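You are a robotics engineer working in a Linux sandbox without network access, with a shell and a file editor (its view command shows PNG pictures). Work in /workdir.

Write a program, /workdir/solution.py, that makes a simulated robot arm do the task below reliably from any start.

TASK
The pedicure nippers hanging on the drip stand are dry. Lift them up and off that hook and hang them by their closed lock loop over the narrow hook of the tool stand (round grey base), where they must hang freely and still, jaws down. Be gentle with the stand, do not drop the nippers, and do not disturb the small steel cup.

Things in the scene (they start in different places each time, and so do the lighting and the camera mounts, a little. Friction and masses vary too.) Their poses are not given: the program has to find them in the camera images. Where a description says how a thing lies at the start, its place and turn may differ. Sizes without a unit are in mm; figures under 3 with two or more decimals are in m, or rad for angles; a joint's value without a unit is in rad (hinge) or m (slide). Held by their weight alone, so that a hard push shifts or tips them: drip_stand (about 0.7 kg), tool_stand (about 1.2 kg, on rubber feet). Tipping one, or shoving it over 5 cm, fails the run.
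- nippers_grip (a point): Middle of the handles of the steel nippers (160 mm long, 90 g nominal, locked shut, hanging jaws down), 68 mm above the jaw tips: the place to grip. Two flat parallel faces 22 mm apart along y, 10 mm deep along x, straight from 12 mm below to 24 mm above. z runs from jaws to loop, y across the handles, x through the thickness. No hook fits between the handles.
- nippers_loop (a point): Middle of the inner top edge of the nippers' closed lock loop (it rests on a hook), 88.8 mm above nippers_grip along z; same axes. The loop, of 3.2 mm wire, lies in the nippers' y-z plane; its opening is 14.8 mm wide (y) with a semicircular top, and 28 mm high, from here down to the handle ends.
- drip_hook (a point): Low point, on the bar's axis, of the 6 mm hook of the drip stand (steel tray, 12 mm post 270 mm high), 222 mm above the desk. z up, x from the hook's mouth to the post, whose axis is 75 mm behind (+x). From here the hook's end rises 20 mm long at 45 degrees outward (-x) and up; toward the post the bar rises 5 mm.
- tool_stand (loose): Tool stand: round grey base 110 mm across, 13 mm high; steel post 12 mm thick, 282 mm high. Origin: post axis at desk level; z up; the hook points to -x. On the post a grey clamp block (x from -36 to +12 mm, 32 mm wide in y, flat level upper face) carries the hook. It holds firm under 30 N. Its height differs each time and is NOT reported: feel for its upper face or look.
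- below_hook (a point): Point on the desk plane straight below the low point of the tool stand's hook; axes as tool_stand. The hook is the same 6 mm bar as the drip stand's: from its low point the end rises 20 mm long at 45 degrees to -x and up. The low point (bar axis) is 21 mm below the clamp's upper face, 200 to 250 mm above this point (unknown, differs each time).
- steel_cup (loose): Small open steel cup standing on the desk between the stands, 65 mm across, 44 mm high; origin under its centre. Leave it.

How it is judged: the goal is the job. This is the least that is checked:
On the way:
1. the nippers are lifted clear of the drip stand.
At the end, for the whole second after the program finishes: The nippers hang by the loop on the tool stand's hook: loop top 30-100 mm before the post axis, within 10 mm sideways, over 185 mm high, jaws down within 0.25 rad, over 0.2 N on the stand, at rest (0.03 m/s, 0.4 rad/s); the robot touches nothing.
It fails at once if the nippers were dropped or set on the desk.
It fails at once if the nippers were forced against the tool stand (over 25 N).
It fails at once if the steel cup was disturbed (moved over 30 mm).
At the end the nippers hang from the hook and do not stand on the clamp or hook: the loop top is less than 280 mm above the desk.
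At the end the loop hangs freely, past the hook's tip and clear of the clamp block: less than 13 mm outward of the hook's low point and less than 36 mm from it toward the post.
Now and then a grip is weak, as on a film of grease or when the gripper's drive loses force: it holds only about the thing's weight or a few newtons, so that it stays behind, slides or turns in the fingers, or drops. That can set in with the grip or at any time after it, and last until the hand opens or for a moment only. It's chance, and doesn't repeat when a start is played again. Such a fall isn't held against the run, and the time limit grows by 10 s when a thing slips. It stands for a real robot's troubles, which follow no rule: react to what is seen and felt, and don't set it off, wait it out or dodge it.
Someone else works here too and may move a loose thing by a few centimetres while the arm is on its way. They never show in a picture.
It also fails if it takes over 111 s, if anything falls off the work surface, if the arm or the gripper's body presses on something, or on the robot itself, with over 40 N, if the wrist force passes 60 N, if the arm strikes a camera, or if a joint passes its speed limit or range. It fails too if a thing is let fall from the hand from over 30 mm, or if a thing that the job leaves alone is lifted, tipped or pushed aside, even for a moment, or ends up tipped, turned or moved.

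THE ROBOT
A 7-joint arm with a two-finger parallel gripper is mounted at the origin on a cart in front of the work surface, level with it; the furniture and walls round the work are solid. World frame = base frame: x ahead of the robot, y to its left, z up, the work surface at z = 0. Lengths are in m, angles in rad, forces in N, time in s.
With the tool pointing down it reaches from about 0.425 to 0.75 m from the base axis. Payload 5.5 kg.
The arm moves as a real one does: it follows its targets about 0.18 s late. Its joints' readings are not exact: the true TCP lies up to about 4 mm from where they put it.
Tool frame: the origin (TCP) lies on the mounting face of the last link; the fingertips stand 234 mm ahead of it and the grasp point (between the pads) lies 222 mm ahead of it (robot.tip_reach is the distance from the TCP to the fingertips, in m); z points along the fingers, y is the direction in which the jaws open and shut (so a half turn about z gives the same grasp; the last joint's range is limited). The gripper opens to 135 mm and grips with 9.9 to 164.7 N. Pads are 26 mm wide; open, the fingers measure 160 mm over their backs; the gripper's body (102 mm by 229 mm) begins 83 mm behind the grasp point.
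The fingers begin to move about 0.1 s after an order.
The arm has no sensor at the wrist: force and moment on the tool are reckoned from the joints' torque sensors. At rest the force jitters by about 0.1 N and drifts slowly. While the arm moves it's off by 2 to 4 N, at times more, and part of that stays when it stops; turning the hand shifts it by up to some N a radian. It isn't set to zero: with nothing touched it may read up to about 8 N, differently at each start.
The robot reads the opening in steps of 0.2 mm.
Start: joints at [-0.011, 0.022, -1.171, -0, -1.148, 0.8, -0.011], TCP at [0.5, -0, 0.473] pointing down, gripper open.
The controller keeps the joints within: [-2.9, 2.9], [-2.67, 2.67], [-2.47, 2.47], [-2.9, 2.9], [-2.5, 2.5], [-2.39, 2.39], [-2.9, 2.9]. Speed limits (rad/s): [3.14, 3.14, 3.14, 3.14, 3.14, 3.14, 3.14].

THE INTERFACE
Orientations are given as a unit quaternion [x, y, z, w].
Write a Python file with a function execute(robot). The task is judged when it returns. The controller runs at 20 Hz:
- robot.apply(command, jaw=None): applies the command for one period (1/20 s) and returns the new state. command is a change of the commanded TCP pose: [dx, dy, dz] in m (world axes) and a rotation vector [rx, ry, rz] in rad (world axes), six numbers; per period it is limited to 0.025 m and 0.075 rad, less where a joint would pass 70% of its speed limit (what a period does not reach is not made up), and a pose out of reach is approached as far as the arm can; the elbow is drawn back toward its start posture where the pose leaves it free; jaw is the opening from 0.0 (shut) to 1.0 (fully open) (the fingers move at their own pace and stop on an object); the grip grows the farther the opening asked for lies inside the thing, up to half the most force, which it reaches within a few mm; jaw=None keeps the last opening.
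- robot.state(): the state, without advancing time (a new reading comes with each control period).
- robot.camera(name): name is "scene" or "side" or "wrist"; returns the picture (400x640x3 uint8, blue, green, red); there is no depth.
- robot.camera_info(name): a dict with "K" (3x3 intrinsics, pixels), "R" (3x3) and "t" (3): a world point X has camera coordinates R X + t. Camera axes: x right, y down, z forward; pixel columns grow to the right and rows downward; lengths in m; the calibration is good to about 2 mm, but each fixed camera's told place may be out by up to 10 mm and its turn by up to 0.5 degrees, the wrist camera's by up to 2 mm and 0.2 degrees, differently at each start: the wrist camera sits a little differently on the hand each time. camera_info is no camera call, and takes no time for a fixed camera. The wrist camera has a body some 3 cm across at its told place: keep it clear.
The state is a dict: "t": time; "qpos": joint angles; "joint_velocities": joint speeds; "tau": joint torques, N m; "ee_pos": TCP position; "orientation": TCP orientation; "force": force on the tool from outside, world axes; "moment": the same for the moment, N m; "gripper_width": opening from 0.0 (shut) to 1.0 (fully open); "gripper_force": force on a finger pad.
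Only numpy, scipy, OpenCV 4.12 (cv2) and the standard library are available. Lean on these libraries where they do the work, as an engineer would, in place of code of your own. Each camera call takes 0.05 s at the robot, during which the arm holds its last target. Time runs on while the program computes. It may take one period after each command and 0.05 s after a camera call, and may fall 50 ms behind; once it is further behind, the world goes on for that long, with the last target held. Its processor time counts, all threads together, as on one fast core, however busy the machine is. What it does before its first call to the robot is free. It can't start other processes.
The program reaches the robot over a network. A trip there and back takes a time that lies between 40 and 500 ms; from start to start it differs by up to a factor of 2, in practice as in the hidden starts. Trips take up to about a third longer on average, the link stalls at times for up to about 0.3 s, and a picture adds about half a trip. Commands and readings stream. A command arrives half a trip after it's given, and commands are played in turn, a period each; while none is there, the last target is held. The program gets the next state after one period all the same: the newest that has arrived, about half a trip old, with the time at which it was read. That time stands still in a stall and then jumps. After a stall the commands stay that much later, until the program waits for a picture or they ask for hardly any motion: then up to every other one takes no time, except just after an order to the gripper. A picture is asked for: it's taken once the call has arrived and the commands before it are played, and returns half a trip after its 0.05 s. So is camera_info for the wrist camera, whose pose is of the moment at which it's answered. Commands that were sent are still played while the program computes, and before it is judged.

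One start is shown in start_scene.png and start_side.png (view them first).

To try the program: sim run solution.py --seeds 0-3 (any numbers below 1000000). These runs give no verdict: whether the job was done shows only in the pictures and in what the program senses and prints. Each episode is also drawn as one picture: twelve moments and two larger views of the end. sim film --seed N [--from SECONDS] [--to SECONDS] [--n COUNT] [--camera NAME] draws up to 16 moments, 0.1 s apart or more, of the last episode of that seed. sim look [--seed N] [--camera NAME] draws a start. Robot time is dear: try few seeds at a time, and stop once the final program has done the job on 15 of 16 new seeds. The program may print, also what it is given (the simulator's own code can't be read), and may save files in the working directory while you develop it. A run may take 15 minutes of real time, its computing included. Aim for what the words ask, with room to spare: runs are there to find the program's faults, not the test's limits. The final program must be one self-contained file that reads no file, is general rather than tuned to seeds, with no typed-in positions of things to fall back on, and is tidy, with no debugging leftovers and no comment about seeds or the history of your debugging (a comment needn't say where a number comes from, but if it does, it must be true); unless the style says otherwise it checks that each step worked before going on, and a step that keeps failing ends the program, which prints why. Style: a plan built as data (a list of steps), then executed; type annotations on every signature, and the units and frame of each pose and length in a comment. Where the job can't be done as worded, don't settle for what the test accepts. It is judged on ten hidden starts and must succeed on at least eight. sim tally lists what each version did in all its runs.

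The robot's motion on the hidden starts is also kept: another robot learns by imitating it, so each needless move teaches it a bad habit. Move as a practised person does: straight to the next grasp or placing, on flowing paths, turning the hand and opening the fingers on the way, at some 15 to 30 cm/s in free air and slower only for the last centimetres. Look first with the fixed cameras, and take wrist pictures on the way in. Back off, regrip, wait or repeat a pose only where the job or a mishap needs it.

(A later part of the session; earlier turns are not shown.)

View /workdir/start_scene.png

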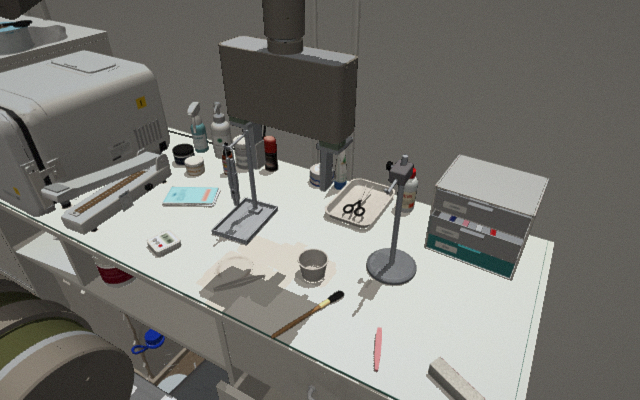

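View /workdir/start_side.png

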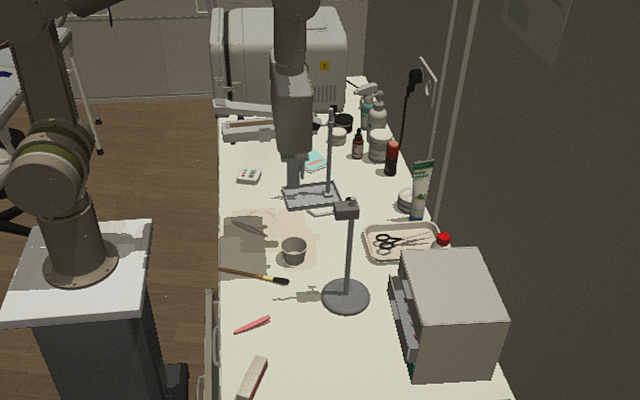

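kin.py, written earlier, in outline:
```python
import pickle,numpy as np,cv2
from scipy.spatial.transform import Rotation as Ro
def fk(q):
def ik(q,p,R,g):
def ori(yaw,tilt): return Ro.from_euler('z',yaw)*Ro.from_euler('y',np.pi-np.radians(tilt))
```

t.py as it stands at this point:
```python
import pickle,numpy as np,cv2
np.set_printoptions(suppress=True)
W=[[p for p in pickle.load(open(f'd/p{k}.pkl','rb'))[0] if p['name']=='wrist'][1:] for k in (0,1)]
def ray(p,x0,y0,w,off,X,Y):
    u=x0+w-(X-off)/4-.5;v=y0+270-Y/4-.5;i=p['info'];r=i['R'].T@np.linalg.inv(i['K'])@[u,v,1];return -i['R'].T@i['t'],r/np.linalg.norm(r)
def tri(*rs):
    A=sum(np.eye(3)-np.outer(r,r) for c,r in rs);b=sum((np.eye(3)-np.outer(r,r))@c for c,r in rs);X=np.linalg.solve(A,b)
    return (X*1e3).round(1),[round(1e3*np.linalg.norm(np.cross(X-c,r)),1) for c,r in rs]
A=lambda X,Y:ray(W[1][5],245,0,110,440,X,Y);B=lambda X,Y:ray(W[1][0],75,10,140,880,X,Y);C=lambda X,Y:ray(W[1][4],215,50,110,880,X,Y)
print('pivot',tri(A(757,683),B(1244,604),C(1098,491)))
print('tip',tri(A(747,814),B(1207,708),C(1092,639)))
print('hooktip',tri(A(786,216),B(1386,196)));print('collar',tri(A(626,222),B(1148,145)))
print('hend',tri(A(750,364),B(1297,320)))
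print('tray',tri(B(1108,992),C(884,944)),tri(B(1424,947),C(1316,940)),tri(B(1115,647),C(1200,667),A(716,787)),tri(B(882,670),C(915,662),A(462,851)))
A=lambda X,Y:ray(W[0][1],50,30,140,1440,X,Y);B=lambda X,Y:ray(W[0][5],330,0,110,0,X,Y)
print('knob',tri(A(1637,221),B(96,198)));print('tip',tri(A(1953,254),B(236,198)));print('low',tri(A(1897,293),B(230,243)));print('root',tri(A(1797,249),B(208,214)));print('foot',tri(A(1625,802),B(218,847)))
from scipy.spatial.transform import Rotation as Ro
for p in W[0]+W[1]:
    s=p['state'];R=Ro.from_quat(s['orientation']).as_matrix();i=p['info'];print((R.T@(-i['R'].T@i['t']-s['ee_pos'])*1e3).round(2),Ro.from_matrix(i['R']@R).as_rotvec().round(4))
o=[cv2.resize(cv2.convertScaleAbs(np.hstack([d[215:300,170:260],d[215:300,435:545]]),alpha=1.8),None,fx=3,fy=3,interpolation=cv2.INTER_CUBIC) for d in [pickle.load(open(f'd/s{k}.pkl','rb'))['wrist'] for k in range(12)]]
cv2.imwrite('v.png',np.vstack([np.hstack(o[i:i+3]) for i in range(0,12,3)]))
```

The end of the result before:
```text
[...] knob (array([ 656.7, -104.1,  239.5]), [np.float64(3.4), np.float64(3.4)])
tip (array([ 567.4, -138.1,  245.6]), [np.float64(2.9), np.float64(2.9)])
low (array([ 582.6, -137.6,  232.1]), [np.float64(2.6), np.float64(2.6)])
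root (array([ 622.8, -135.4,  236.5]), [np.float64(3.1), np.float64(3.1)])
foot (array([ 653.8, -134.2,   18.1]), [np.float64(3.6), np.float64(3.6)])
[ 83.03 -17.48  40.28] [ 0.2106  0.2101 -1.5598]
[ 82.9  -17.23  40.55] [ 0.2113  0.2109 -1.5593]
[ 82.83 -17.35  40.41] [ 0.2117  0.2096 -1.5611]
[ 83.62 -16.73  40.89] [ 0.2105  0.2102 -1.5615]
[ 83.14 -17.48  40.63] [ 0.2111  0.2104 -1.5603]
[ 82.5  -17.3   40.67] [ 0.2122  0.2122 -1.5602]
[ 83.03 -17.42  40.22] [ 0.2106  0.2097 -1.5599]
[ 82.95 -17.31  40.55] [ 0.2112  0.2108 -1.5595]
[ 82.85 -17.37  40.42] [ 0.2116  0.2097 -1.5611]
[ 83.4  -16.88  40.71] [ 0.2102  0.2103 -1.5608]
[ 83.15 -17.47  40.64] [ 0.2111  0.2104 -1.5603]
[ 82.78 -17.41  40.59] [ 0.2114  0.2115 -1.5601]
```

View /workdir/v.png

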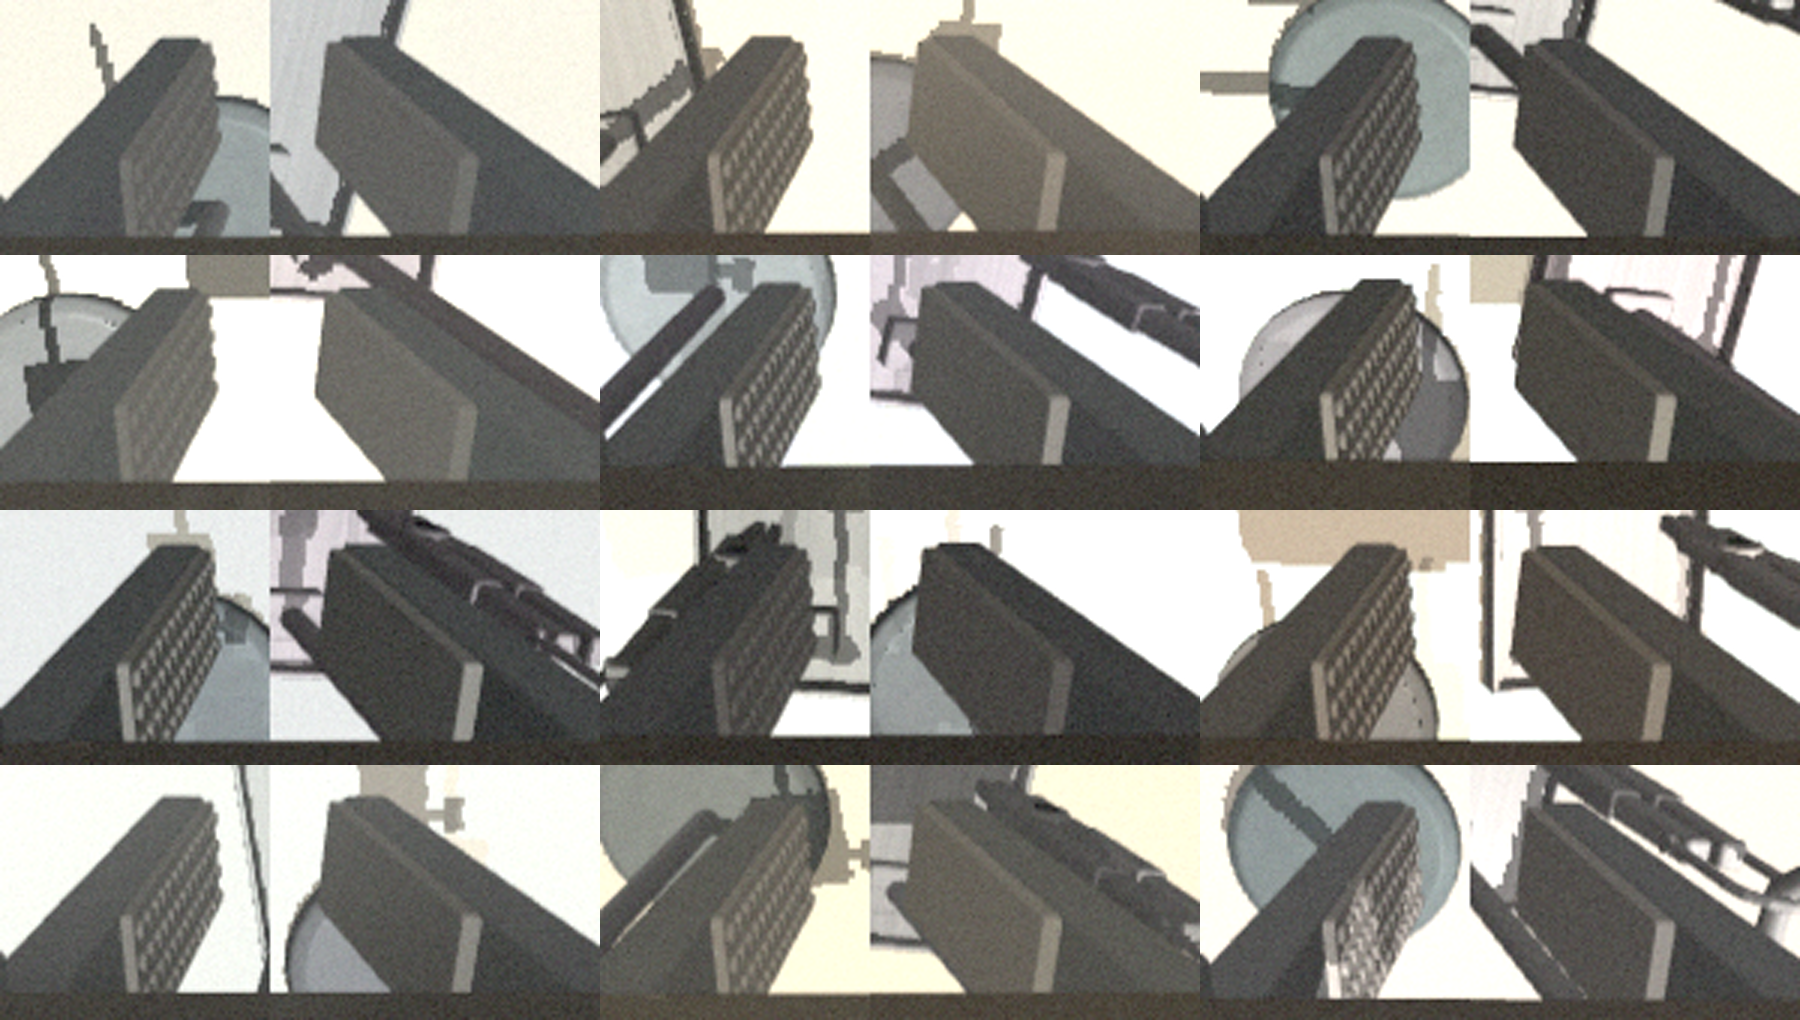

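```bash
cd /workdir; cat > t.py <<'E'
import pickle,numpy as np,cv2
np.set_printoptions(suppress=True)
rows=[]
for k in (0,1):
  o=[]
  for p in pickle.load(open(f'd/p{k}.pkl','rb'))[0]:
    i=p['info'];S=np.array([[0,-.002,.9],[-.002,0,.45],[0,0,1]]);H=i['K']@np.c_[i['R'][:,:2],i['t']+i['R'][:,2]*.01]@S
    im=cv2.warpPerspective(p['im'],H,(450,280),flags=cv2.WARP_INVERSE_MAP|1)
    im[::50]=(0,0,255);im[:,25::50]=(0,0,255);cv2.putText(im,p['name']+' %.1f'%p['state']['t'],(5,20),0,.6,(0,255,255),2);o.append(im)
  rows+=[np.hstack(o[j:j+4]) for j in (0,4,8)]
cv2.imwrite('v.png',np.vstack(rows))
E
python3 t.py
```

View /workdir/v.png

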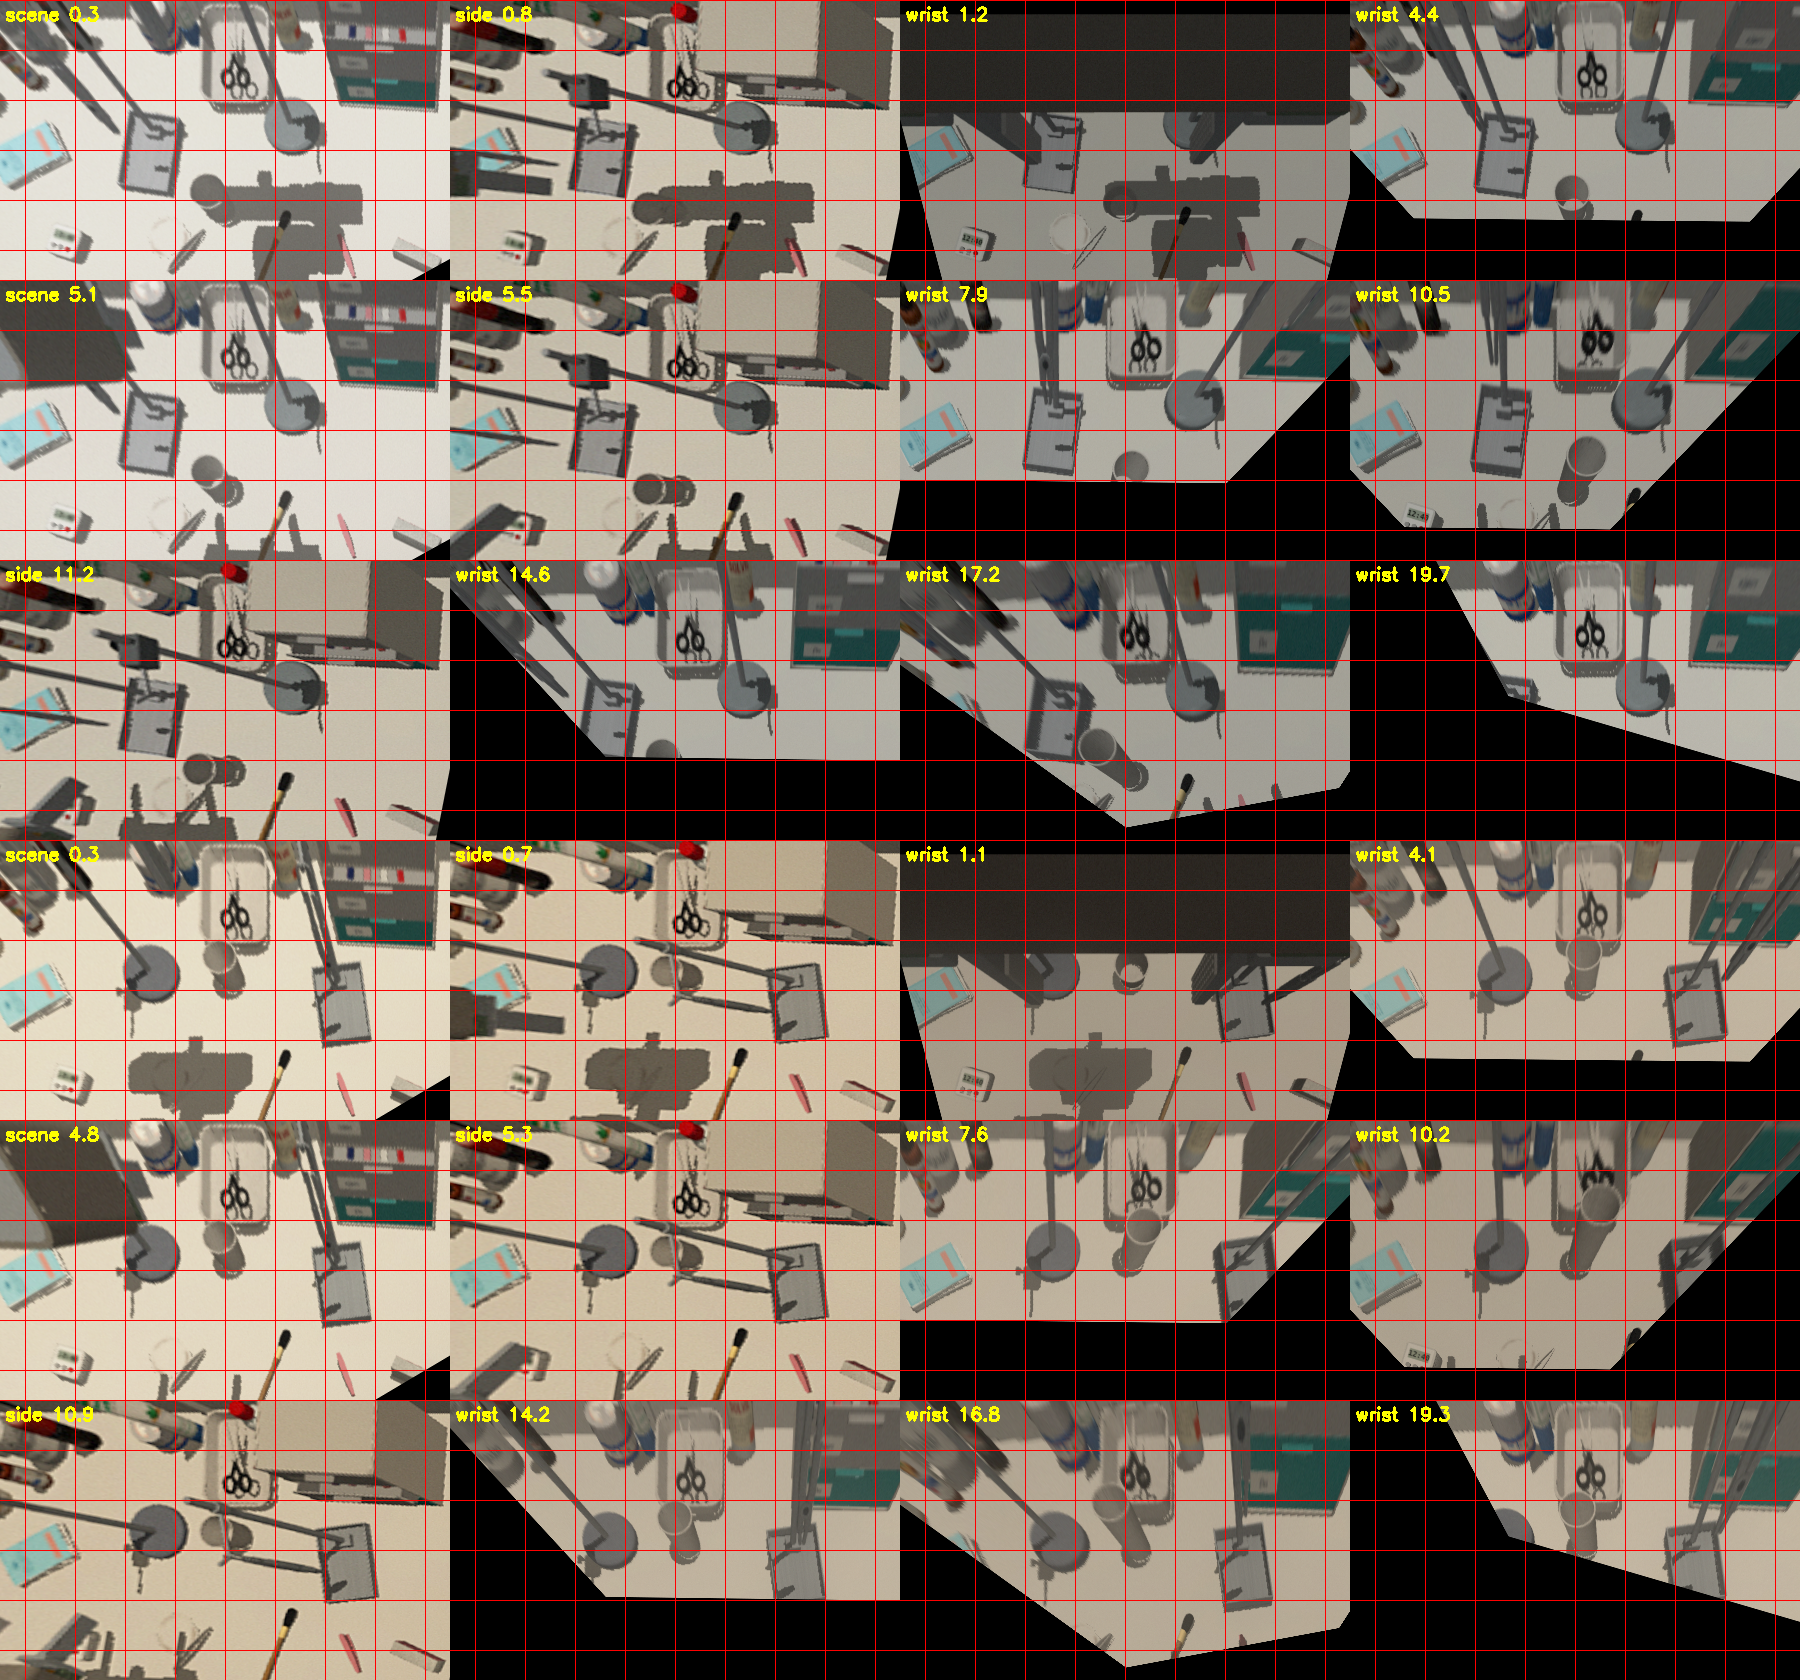

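```bash
cd /workdir; cat > calib.py <<'E'
# offline: measure the dimensions that the task text does not give
import pickle,numpy as np,cv2,sys
from kin import fk
np.set_printoptions(suppress=True,linewidth=160)
rot=lambda v:cv2.Rodrigues(np.asarray(v,float))[0]
def box(x,y,z): return np.array([(a,b,c) for a in x for b in y for c in z],float)
def ring(c,ax,r,n=16):
    ax=np.array(ax,float);ax/=np.linalg.norm(ax);u=np.cross(ax,[0,1,0] if abs(ax[1])<.9 else [1,0,0]);u/=np.linalg.norm(u);v=np.cross(ax,u);a=np.arange(n)*2*np.pi/n
    return np.array(c)+r*(np.outer(np.cos(a),u)+np.outer(np.sin(a),v))
def rod(a,b,r,n=16): d=np.subtract(b,a);return np.vstack([ring(a,d,r,n),ring(b,d,r,n)])
def cap(a,b,r):
    a=np.array(a,float);b=np.array(b,float);d=(b-a)/np.linalg.norm(b-a);return np.vstack([rod(a-d*r*np.sin(t),b+d*r*np.sin(t),r*np.cos(t),12) for t in (0,.6,1.2)])
G=dict(tx0=-125,tx1=25,ty=50,th=14,cr=8.5,c0=220,c1=236,piv=-29,pr=3.8,px=6,jb=-50,jw=8.5,jt=4.5,jm=7,hi=3,ui=2.5,uo=9,um=10.5,
       low=75,ch=26,kz=12,k0=23,k1=31,kr=8,kx=0,rise=5,b0=3,b1=9,br=51,fo=12,fx=13,fz=234,k=0,f=0,cx=0,cy=0)
def drip(g):
    back=[box((g['tx0'],g['tx1']),(-g['ty'],g['ty']),(0,g['th'])),rod((0,0,12),(0,0,g['c0']),6),rod((0,0,g['c0']),(0,0,g['c1']),g['cr']),rod((0,0,g['c1']),(0,0,270),6),cap((-9,0,226.5),(-75,0,222),3)]
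    return back,[cap((-75,0,222),(-89.1,0,236.1),3)]
def nip(g):
    o=[]
    for s in (-1,1):
        sec=lambda d,a,b,z:box((-d,d),(s*a,s*b),(z,))
        o+=[np.vstack([sec(2,1,g['jt'],-68),sec(3,2,g['jm'],g['jb'])]),np.vstack([sec(4,.5,g['jw'],g['jb']),sec(4,.5,g['jw'],g['piv'])]),np.vstack([sec(4,.5,g['jw'],g['piv']),sec(5,g['hi'],11,-12)]),
            box((-5,5),(s*g['hi'],s*11),(-12,24)),np.vstack([sec(4,g['hi'],g['um'],24),sec(4,g['ui'],g['uo'],60.8)]),rod((0,s*9,60),(0,s*9,81.4),1.6,8),rod((0,s*9,81.4),(0,s*6.4,87.8),1.6,8),rod((0,s*6.4,87.8),(0,0,90.4),1.6,8)]
    return o+[ring((-g['px'],0,g['piv']),(1,0,0),g['pr'])]
def tool(g,h):
    t=h+21;l=-g['low']
    return [np.vstack([rod((0,0,g['b0']),(0,0,g['b1']),55,48),ring((0,0,13),(0,0,1),g['br'],48)]),rod((0,0,13),(0,0,t-g['ch']),6),rod((g['kx'],g['k0'],t-g['kz']),(g['kx'],g['k1'],t-g['kz']),g['kr']),box((-36,12),(-16,16),(t-g['ch'],t)),rod((0,0,t),(0,0,282),6),cap((-38,0,h+g['rise']),(l,0,h),3),cap((l,0,h),(l-14.1,0,h+14.1),3)]
def place(ps,R,p): return [v@R.T+p for v in ps]
def scene(g,x,v):
    # x: drip 3, nip 4, tool 4, scene 6, side 6, wrist 6, joints 7  (mm, rad)
    Rd=rot([0,0,x[2]]);pd=np.r_[x[:2],0];b,f=drip(g);Rn=Rd@rot(x[3:6])
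    n=place(nip(g),Rn,pd+Rd@[-75+x[6],0,225.3]-Rn@[0,0,88.8])
    D=place(b,Rd,pd)+n+place(f,Rd,pd);T=place(tool(g,x[10]),rot([0,0,x[9]]),np.r_[x[7:9],0])
    i=v['info'];Rc=i['R'].T;C=-Rc@i['t']*1e3
    p,R,J=v['fk'];d=J@x[29:36];dR=rot(d[3:]);p=p*1e3;R2=dR@R;p2=p+d[:3]*1e3
    e=x[11+6*['scene','side','wrist'].index(v['name']):][:6]
    if v['name']=='wrist': Rc=dR@Rc;C=p2+dR@(C-p)
    C=C+Rc@e[:3];Rc=Rc@rot(e[3:])
    w=v['state']['gripper_width']*67.5
    H=place([box((-g['fx'],g['fx']),(s*w,s*(w+g['fo'])),(140,g['fz'])) for s in (-1,1)]+[box((-35,32),(-120,120),(90 if v['name']=='wrist' else 0,150))],R2,p2)
    parts=(D+T if np.hypot(*(x[:2]-C[:2]))>np.hypot(*(x[7:9]-C[:2])) else T+D)+H
    X=(np.vstack(parts)-C)@Rc;u=X[:,:2]/X[:,2:]
    if v['name']=='wrist': u=u*(1+g['f']*1e-3+g['k']*1e-3*(u*u).sum(1,keepdims=True))
    return u*i['K'][0,0]+i['K'][:2,2]+[g['cx']*.1,g['cy']*.1],[len(a) for a in parts]
def contour(uv,ln):
    lab=np.full((800,1280),-1,np.int16);o=0;I=[];J=[];W=[];P=[]
    for k,n in enumerate(ln):
        h=cv2.convexHull(uv[o:o+n].astype('f4'),returnPoints=False)[:,0]+o;o+=n
        pts=((uv[h]*2+.5)*16).round().astype('i4');cv2.fillConvexPoly(lab,pts,k,shift=4)
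        if k>=len(ln)-3: cv2.polylines(lab,[pts],True,k,24,shift=4);continue
        h2=np.roll(h,-1);L=np.linalg.norm(uv[h2]-uv[h],axis=1);c=np.r_[0,L.cumsum()];s=np.arange(.5,c[-1],2.);e=np.searchsorted(c,s)-1
        I+=[h[e]];J+=[h2[e]];W+=[(s-c[e])/L[e]];P+=[np.full(len(s),k)]
    I,J,W,P=map(np.concatenate,(I,J,W,P));t=uv[J]-uv[I];p=uv[I]+t*W[:,None];n=np.c_[t[:,1],-t[:,0]];n/=np.linalg.norm(n,axis=1,keepdims=True)
    ok=(p>6).all(1)&(p<[634,394]).all(1);q=np.clip(((p+n*.8)*2+1).astype(int),0,[1279,799]);l=lab[q[:,1],q[:,0]]
    ok&=(l<=P)&((l!=P-1)|(l<0))
    return I[ok],J[ok],W[ok,None],n[ok]
def measure(im,p,n,w):
    s=np.arange(-w-1,w+1.01,.25);t=np.c_[-n[:,1],n[:,0]]
    v=sum(cv2.remap(im,((p+t*a)[:,None]+n[:,None]*s[:,None]).astype('f4'),None,cv2.INTER_CUBIC) for a in (-1,0,1))/3
    g=np.linalg.norm(v[:,4:]-v[:,:-4],axis=2);s=s[3:-3];pk=(g[:,1:-1]>=g[:,2:])&(g[:,1:-1]>g[:,:-2]);g=g[:,1:-1]
    sc=pk*g**2/(g**2+64)*g**.5*np.exp(-.5*(s/(w/2))**2);j=sc.argmax(1);m=g[np.arange(len(j)),j];return s[j],m**2/(m**2+64)*(sc.max(1)>0)
if __name__=='__main__':
    data=[];X=[]
    for k,init in ((0,(638,140,-.1,648,-137,0.,228)),(1,(617,-231,.12,633,140,-.05,222))):
        pics=pickle.load(open(f'd/p{k}.pkl','rb'))[0];pics=[p for j,p in enumerate(pics) if j not in (2,4,8)]
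        for p in pics:p['fk']=fk(p['state']['qpos'])[:3];p['f']=cv2.GaussianBlur(p['im'].astype('f4'),(0,0),.6)
        x=np.zeros(36);x[:3]=init[:3];x[7:11]=init[3:];data.append(pics);X.append(x)
    keys=list(G);z=np.r_[np.concatenate(X),[G[k] for k in keys]];z0=z.copy();N=36*len(X)
    sx=np.r_[30,30,.3,.02,.03,.1,1,30,30,.3,20,[6]*3,[.005]*3,[6]*3,[.005]*3,[1.2]*3,[.002]*3,[.004]*7]
    for it,w in enumerate([10,10,8,8,6,6,5,4,4,3,3,3,2,2,2,2]):
        sg=np.full(len(keys),.01 if it<4 else 2.);sg[-4:]=20
        S=1/np.r_[np.tile(sx,len(X)),sg]**2;A=np.diag(S);b=S*(z0-z);rs=[];ims=[]
        for k,pics in enumerate(data):
            idx=np.r_[36*k:36*k+36,N:len(z)]
            for v in pics:
                f=lambda y:scene(dict(zip(keys,y[36:])),y[:36],v)
                y=z[idx];uv,ln=f(y);I,J,W,n=contour(uv,ln);pt=lambda u:u[I]*(1-W)+u[J]*W;p=pt(uv)
                if it%8==0: v['J']=[(f(y+1e-4*e)[0]-uv)/1e-4 for e in np.eye(len(y))]
                Jm=np.array([(pt(d)*n).sum(1) for d in v['J']]).T
                r,c=measure(v['f'],p,n,w);wt=c/(1+(r/(w/4))**2);A[np.ix_(idx,idx)]+=Jm.T@(Jm*wt[:,None]);b[idx]+=Jm.T@(wt*r);rs.append((abs(r)*c).sum()/c.sum());v['p']=p
        z+=np.linalg.solve(A,b);print(w,np.round(rs,2))
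    print({k:round(float(v),1) for k,v in zip(keys,z[N:])})
    for k,pics in enumerate(data):
        print(z[36*k:36*k+36].round(4));o=[]
        for v in pics:
            if v['name']!='wrist':continue
            im=cv2.resize(cv2.convertScaleAbs(v['im'],alpha=1.5),None,fx=2,fy=2,interpolation=2)
            for p in v['p']:im[int(p[1]*2+1),int(p[0]*2+1)]=(0,0,255)
            o.append(im[:600,140:1140])
        cv2.imwrite(f'v{k}.png',np.vstack([np.hstack(o[i:i+2]) for i in (0,2,4)]))
E
time python3 calib.py
```

View /workdir/v1.png

```text
10 [1.58 1.55 1.98 1.58 3.24 3.7  2.34 2.89 2.45 1.94 2.13 2.03 2.12 3.18 3.67 2.58 2.13 1.37]
10 [1.09 1.14 1.51 1.12 2.99 3.33 1.72 1.9  1.64 1.16 1.18 1.34 1.19 2.22 2.49 1.86 1.35 1.16]
8 [0.91 0.82 1.08 0.79 2.39 2.71 1.29 1.34 0.98 0.84 0.88 0.87 0.9  1.26 0.86 1.4  1.07 0.9 ]
8 [0.89 0.75 0.91 0.74 1.74 1.73 1.24 1.23 0.88 0.76 0.77 0.85 0.8  0.92 0.65 1.27 1.05 0.88]
6 [0.69 0.57 0.74 0.58 1.18 1.1  1.07 1.05 0.85 0.62 0.64 0.78 0.67 0.81 0.64 1.01 0.97 0.74]
6 [0.56 0.4  0.62 0.44 0.99 0.87 0.88 0.88 0.7  0.56 0.52 0.57 0.55 0.64 0.52 0.93 0.77 0.62]
5 [0.48 0.35 0.5  0.38 0.88 0.69 0.75 0.77 0.67 0.48 0.47 0.49 0.48 0.54 0.52 0.86 0.66 0.59]
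4 [0.41 0.36 0.52 0.38 0.67 0.59 0.69 0.58 0.63 0.48 0.43 0.46 0.44 0.49 0.52 0.79 0.58 0.57]
4 [0.4  0.35 0.54 0.38 0.6  0.56 0.68 0.56 0.64 0.48 0.43 0.46 0.44 0.45 0.51 0.82 0.57 0.56]
3 [0.33 0.34 0.43 0.35 0.55 0.54 0.66 0.49 0.63 0.43 0.39 0.43 0.4  0.43 0.5  0.77 0.5  0.54]
3 [0.31 0.34 0.42 0.35 0.55 0.51 0.68 0.47 0.65 0.43 0.37 0.43 0.38 0.42 0.49 0.8  0.48 0.53]
3 [0.3  0.34 0.41 0.35 0.54 0.51 0.7  0.46 0.64 0.43 0.36 0.43 0.37 0.41 0.49 0.8  0.48 0.53]
2 [0.28 0.31 0.39 0.32 0.5  0.48 0.67 0.42 0.63 0.38 0.36 0.42 0.36 0.41 0.49 0.74 0.39 0.51]
2 [0.28 0.31 0.39 0.32 0.49 0.47 0.69 0.4  0.65 0.37 0.35 0.44 0.35 0.4  0.46 0.74 0.37 0.51]
2 [0.28 0.31 0.39 0.32 0.49 0.46 0.7  0.39 0.66 0.37 0.35 0.45 0.35 0.4  0.46 0.74 0.36 0.51]
2 [0.27 0.32 0.39 0.33 0.5  0.45 0.71 0.38 0.68 0.36 0.35 0.45 0.35 0.39 0.46 0.74 0.37 0.5 ]
{'tx0': -120.2, 'tx1': 29.5, 'ty': 50.5, 'th': 13.6, 'cr': 9.1, 'c0': 221.0, 'c1': 235.8, 'piv': -25.2, 'pr': 3.7, 'px': 6.2, 'jb': -48.0, 'jw': 9.2, 'jt': 5.1, 'jm': 7.6, 'hi': 2.0, 'ui': 2.1, 'uo': 8.6, 'um': 9.1, 'low': 75.1, 'ch': 24.1, 'kz': 11.8, 'k0': 24.7, 'k1': 32.6, 'kr': 8.3, 'kx': -0.5, 'rise': 5.5, 'b0': 0.7, 'b1': 8.6, 'br': 50.3, 'fo': 12.0, 'fx': 13.0, 'fz': 234.0, 'k': -4.8, 'f': -11.1, 'cx': -2.2, 'cy': -13.8}
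[ 637.1172  142.9366   -0.1334    0.0084   -0.0087    0.0555    0.769   652.3683 -130.5596    0.067   228.7235   -3.8099    1.9037   -0.6591    0.004
    0.0016   -0.006    -3.3885   -3.9187  -13.9192    0.0003    0.0052   -0.0045   -3.2204   -1.9509    0.7024    0.003     0.0003    0.0039    0.0038
   -0.0102   -0.007     0.0058   -0.006    -0.0066    0.0132]
[ 615.3487 -226.9521    0.1261   -0.0073   -0.0083   -0.0496    1.5179  634.3815  151.9324   -0.021   220.4645   -5.9477   -2.8185   -8.7993   -0.0004
    0.0033   -0.0014   -8.942    -2.6225   -4.9031    0.0051    0.0015   -0.0048   -1.5429   -1.3899   -0.0724    0.0042   -0.0005    0.003     0.0051
   -0.0121   -0.0084    0.0063   -0.0065   -0.0068    0.0118]

real	0m9.948s
user	0m28.858s
sys	0m0.156s
```

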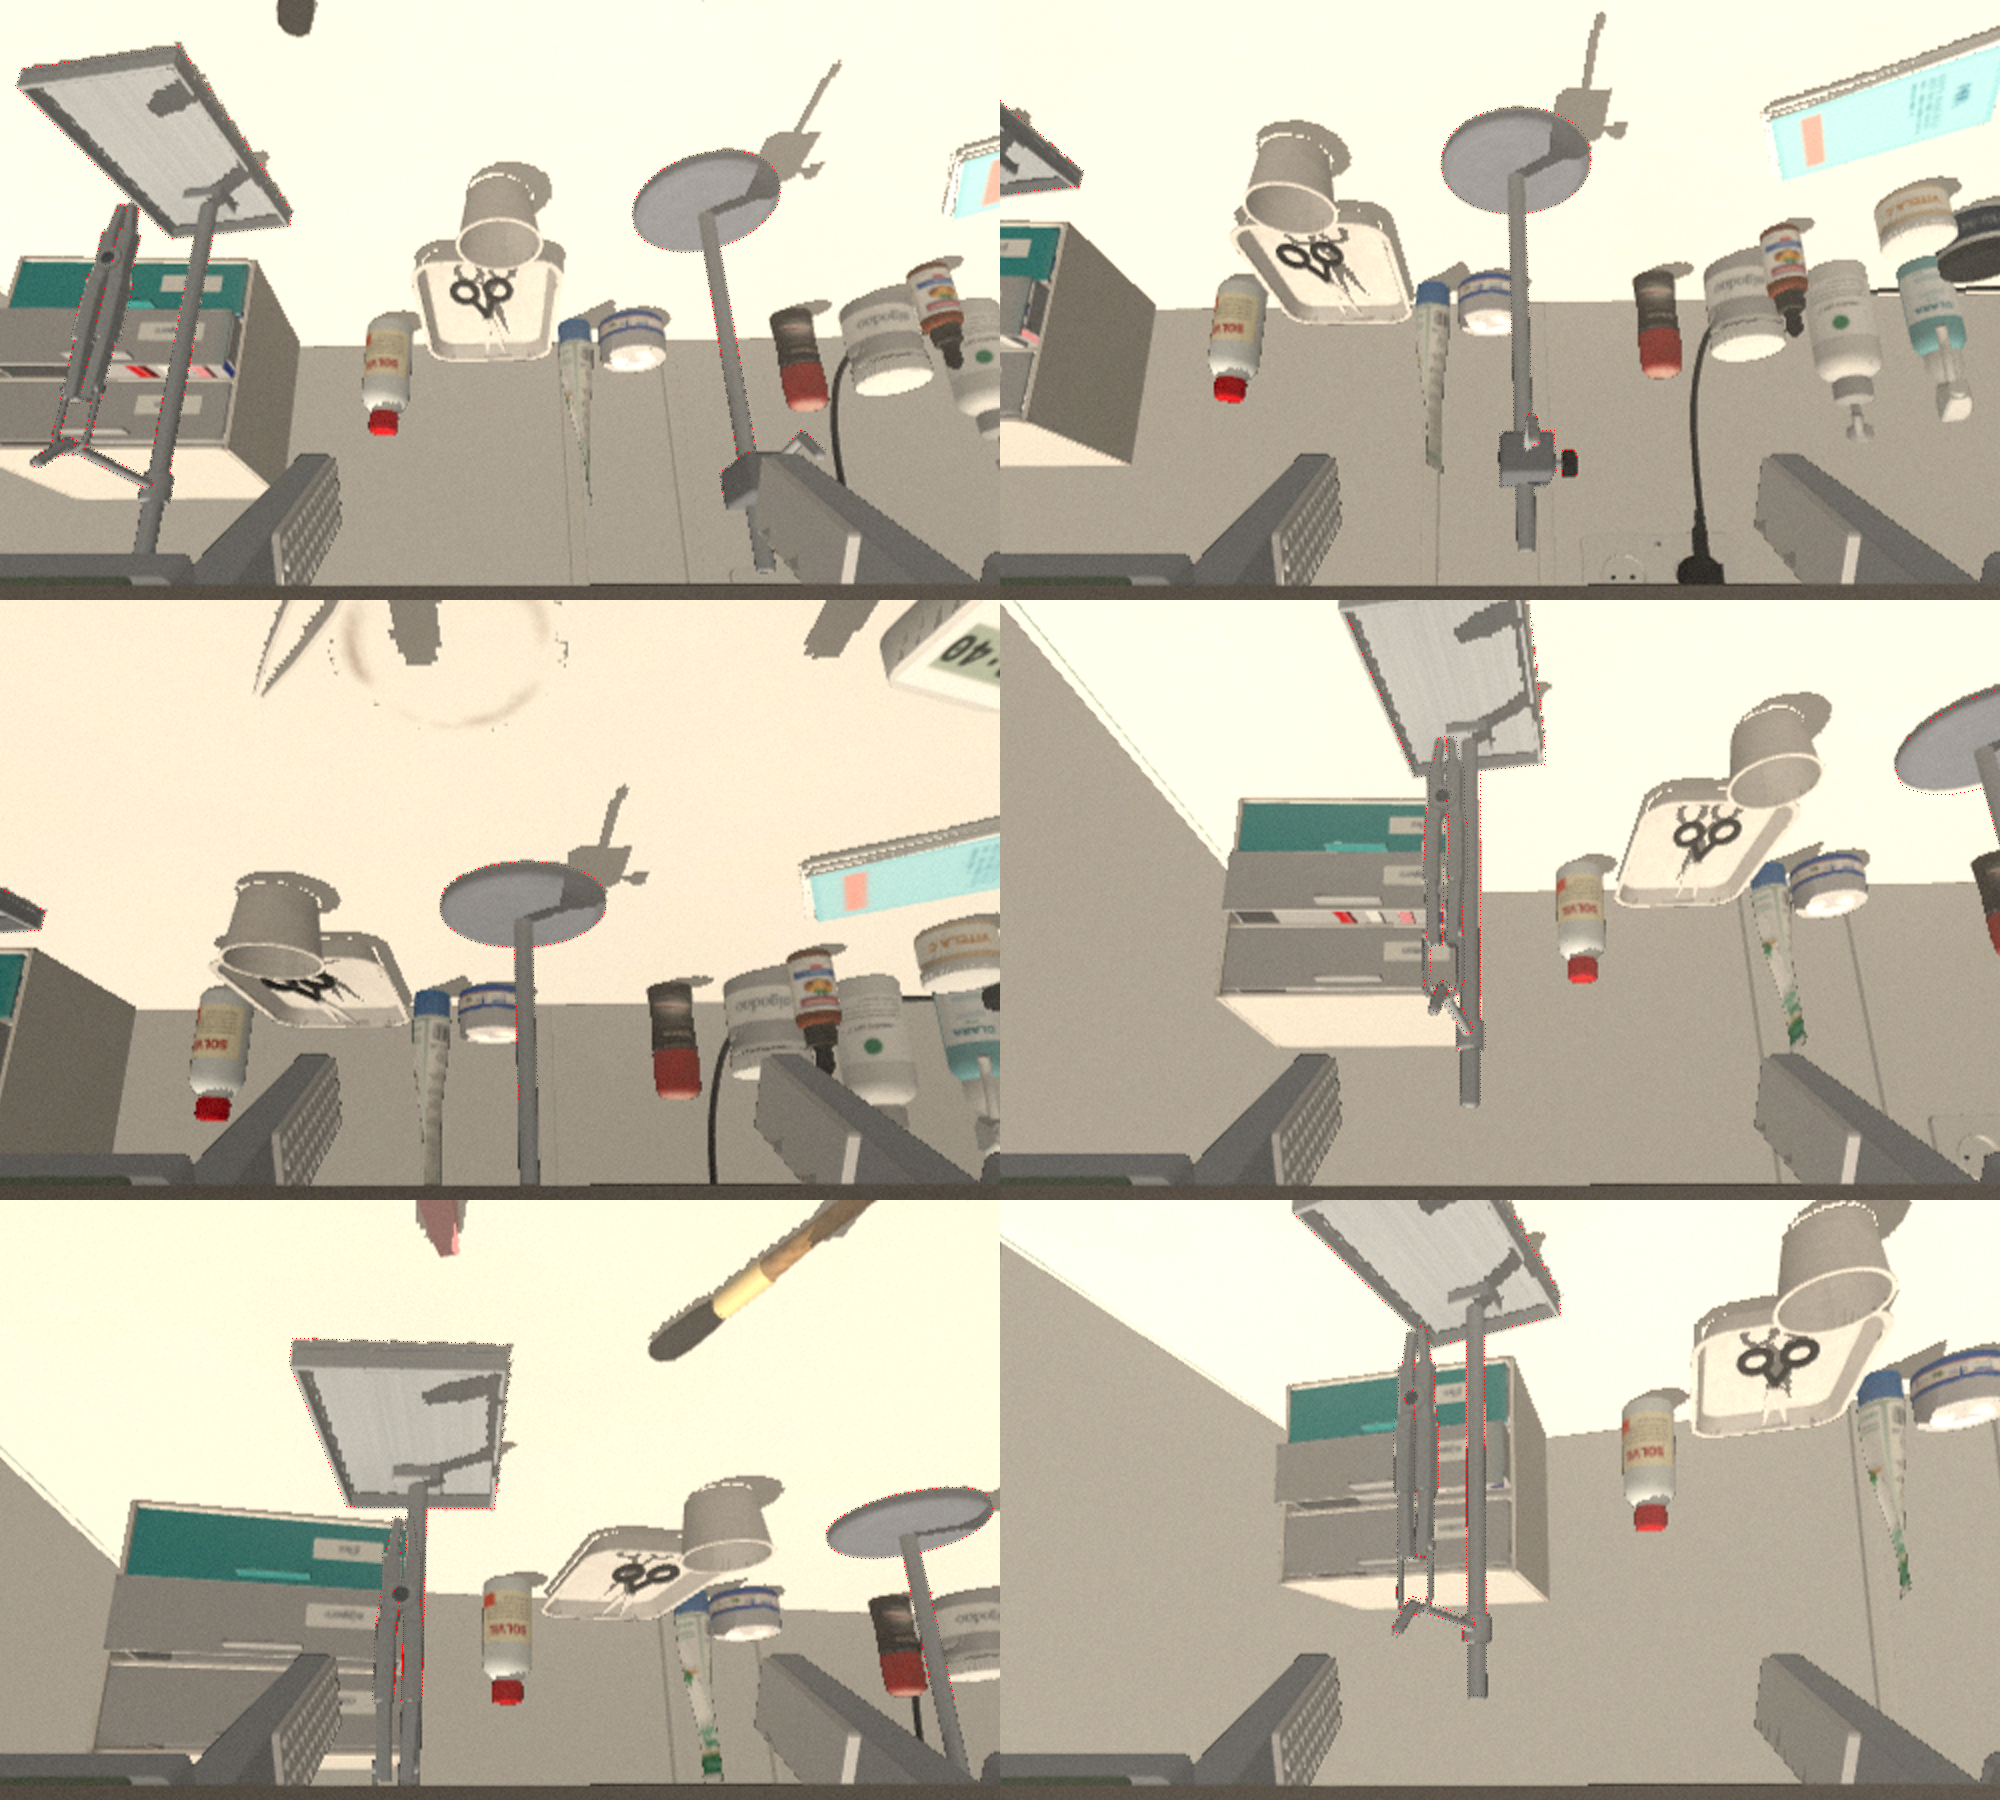

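```bash
cd /workdir; export OMP_NUM_THREADS=1; python3 - <<'E'
s=open('calib.py').read()
s=s.replace("d=J@x[29:36];","d=x[29+6*v['n']:][:6];").replace("np.zeros(36)","np.zeros(83)").replace("N=36*","N=83*").replace("36*k:36*k+36","83*k:83*k+83").replace("y[36:]","y[83:]").replace("y[:36]","y[:83]").replace("[1.2]*3,[.002]*3,[.004]*7","[.01]*3,[.00001]*3,[.01]*54")
s=s.replace("        x=np.zeros(83)","        for j,p in enumerate(pics):p['n']=j\n        x=np.zeros(83)")
s=s.replace("print(z[83*k:83*k+83].round(4))","print(z[83*k:83*k+29].round(4));print((z[83*k+29:83*k+83].reshape(-1,6)*1e3).round(1)[[2,4,5,6,7,8]])")
s=s.replace("+[g['cx']*.1,g['cy']*.1]","+[g['cx']*.1*(v['name']=='wrist'),g['cy']*.1*(v['name']=='wrist')]")
open('calib2.py','w').write(s)
E
python3 calib2.py | tail -22
```

```text
3 [0.33 0.34 0.35 0.34 0.44 0.4  0.27 0.32 0.31 0.41 0.36 0.35 0.38 0.32 0.26 0.44 0.4  0.46]
2 [0.28 0.3  0.32 0.31 0.4  0.36 0.25 0.27 0.28 0.36 0.35 0.32 0.35 0.29 0.25 0.39 0.38 0.43]
2 [0.28 0.3  0.32 0.32 0.39 0.36 0.25 0.27 0.27 0.36 0.35 0.32 0.35 0.28 0.25 0.39 0.39 0.42]
2 [0.27 0.31 0.33 0.32 0.39 0.36 0.25 0.27 0.27 0.36 0.35 0.32 0.35 0.29 0.25 0.4  0.39 0.42]
2 [0.28 0.31 0.33 0.32 0.39 0.36 0.25 0.27 0.28 0.37 0.34 0.32 0.35 0.28 0.24 0.39 0.39 0.42]
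{'tx0': -119.5, 'tx1': 29.4, 'ty': 50.2, 'th': 13.4, 'cr': 9.0, 'c0': 219.2, 'c1': 234.2, 'piv': -25.9, 'pr': 3.7, 'px': 6.0, 'jb': -48.0, 'jw': 9.4, 'jt': 5.2, 'jm': 7.7, 'hi': 2.4, 'ui': 2.1, 'uo': 8.2, 'um': 9.1, 'low': 75.5, 'ch': 24.5, 'kz': 12.2, 'k0': 24.3, 'k1': 32.2, 'kr': 8.5, 'kx': -0.8, 'rise': 4.8, 'b0': 0.7, 'b1': 8.1, 'br': 49.0, 'fo': 12.0, 'fx': 13.0, 'fz': 234.0, 'k': -3.9, 'f': -9.2, 'cx': 1.0, 'cy': -11.7}
[ 635.5507  142.7175   -0.134     0.0107   -0.0126    0.0295    1.0117  651.7253 -128.9299    0.0651  226.9316   -4.2489    4.3432    4.2981    0.0024
    0.0014   -0.0073   -1.7917   -2.1538   -8.4207   -0.001     0.0038   -0.0058    0.       -0.        0.       -0.        0.        0.    ]
[[ 2.2  1.1 -4.4 13.6 -0.2 -0.5]
 [ 0.8 -3.4 -4.2 16.7  4.2  5.1]
 [ 1.  -1.4 -4.2  7.4  5.   2.9]
 [ 1.9  1.7 -5.3 16.9 -8.  -2.9]
 [ 2.8  2.  -1.3  7.  -1.6 -4. ]
 [ 1.9  0.9 -4.4 11.4 -4.7 -0.4]]
[ 616.5122 -229.1198    0.1275   -0.0063   -0.005    -0.0326    2.1804  634.6808  147.0359   -0.0138  220.1029   -2.2249   -1.6246   -2.8179   -0.0039
    0.0036   -0.0028   -5.9465   -4.3076   -1.0268   -0.0002    0.0009   -0.0058   -0.       -0.        0.        0.        0.        0.    ]
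[[ 3.5 -2.2 -4.3 10.9  0.2  4.2]
 [ 1.8 -5.9 -3.9 12.5  5.9  7.5]
 [ 3.  -4.2 -3.   5.4  8.7  4.1]
 [ 3.7  1.7 -2.9 11.9 -4.6 -4. ]
 [ 5.6 -0.6 -0.7  7.5  1.6 -1.7]
 [ 4.3 -0.8 -3.6  8.3 -3.6  0.6]]
```

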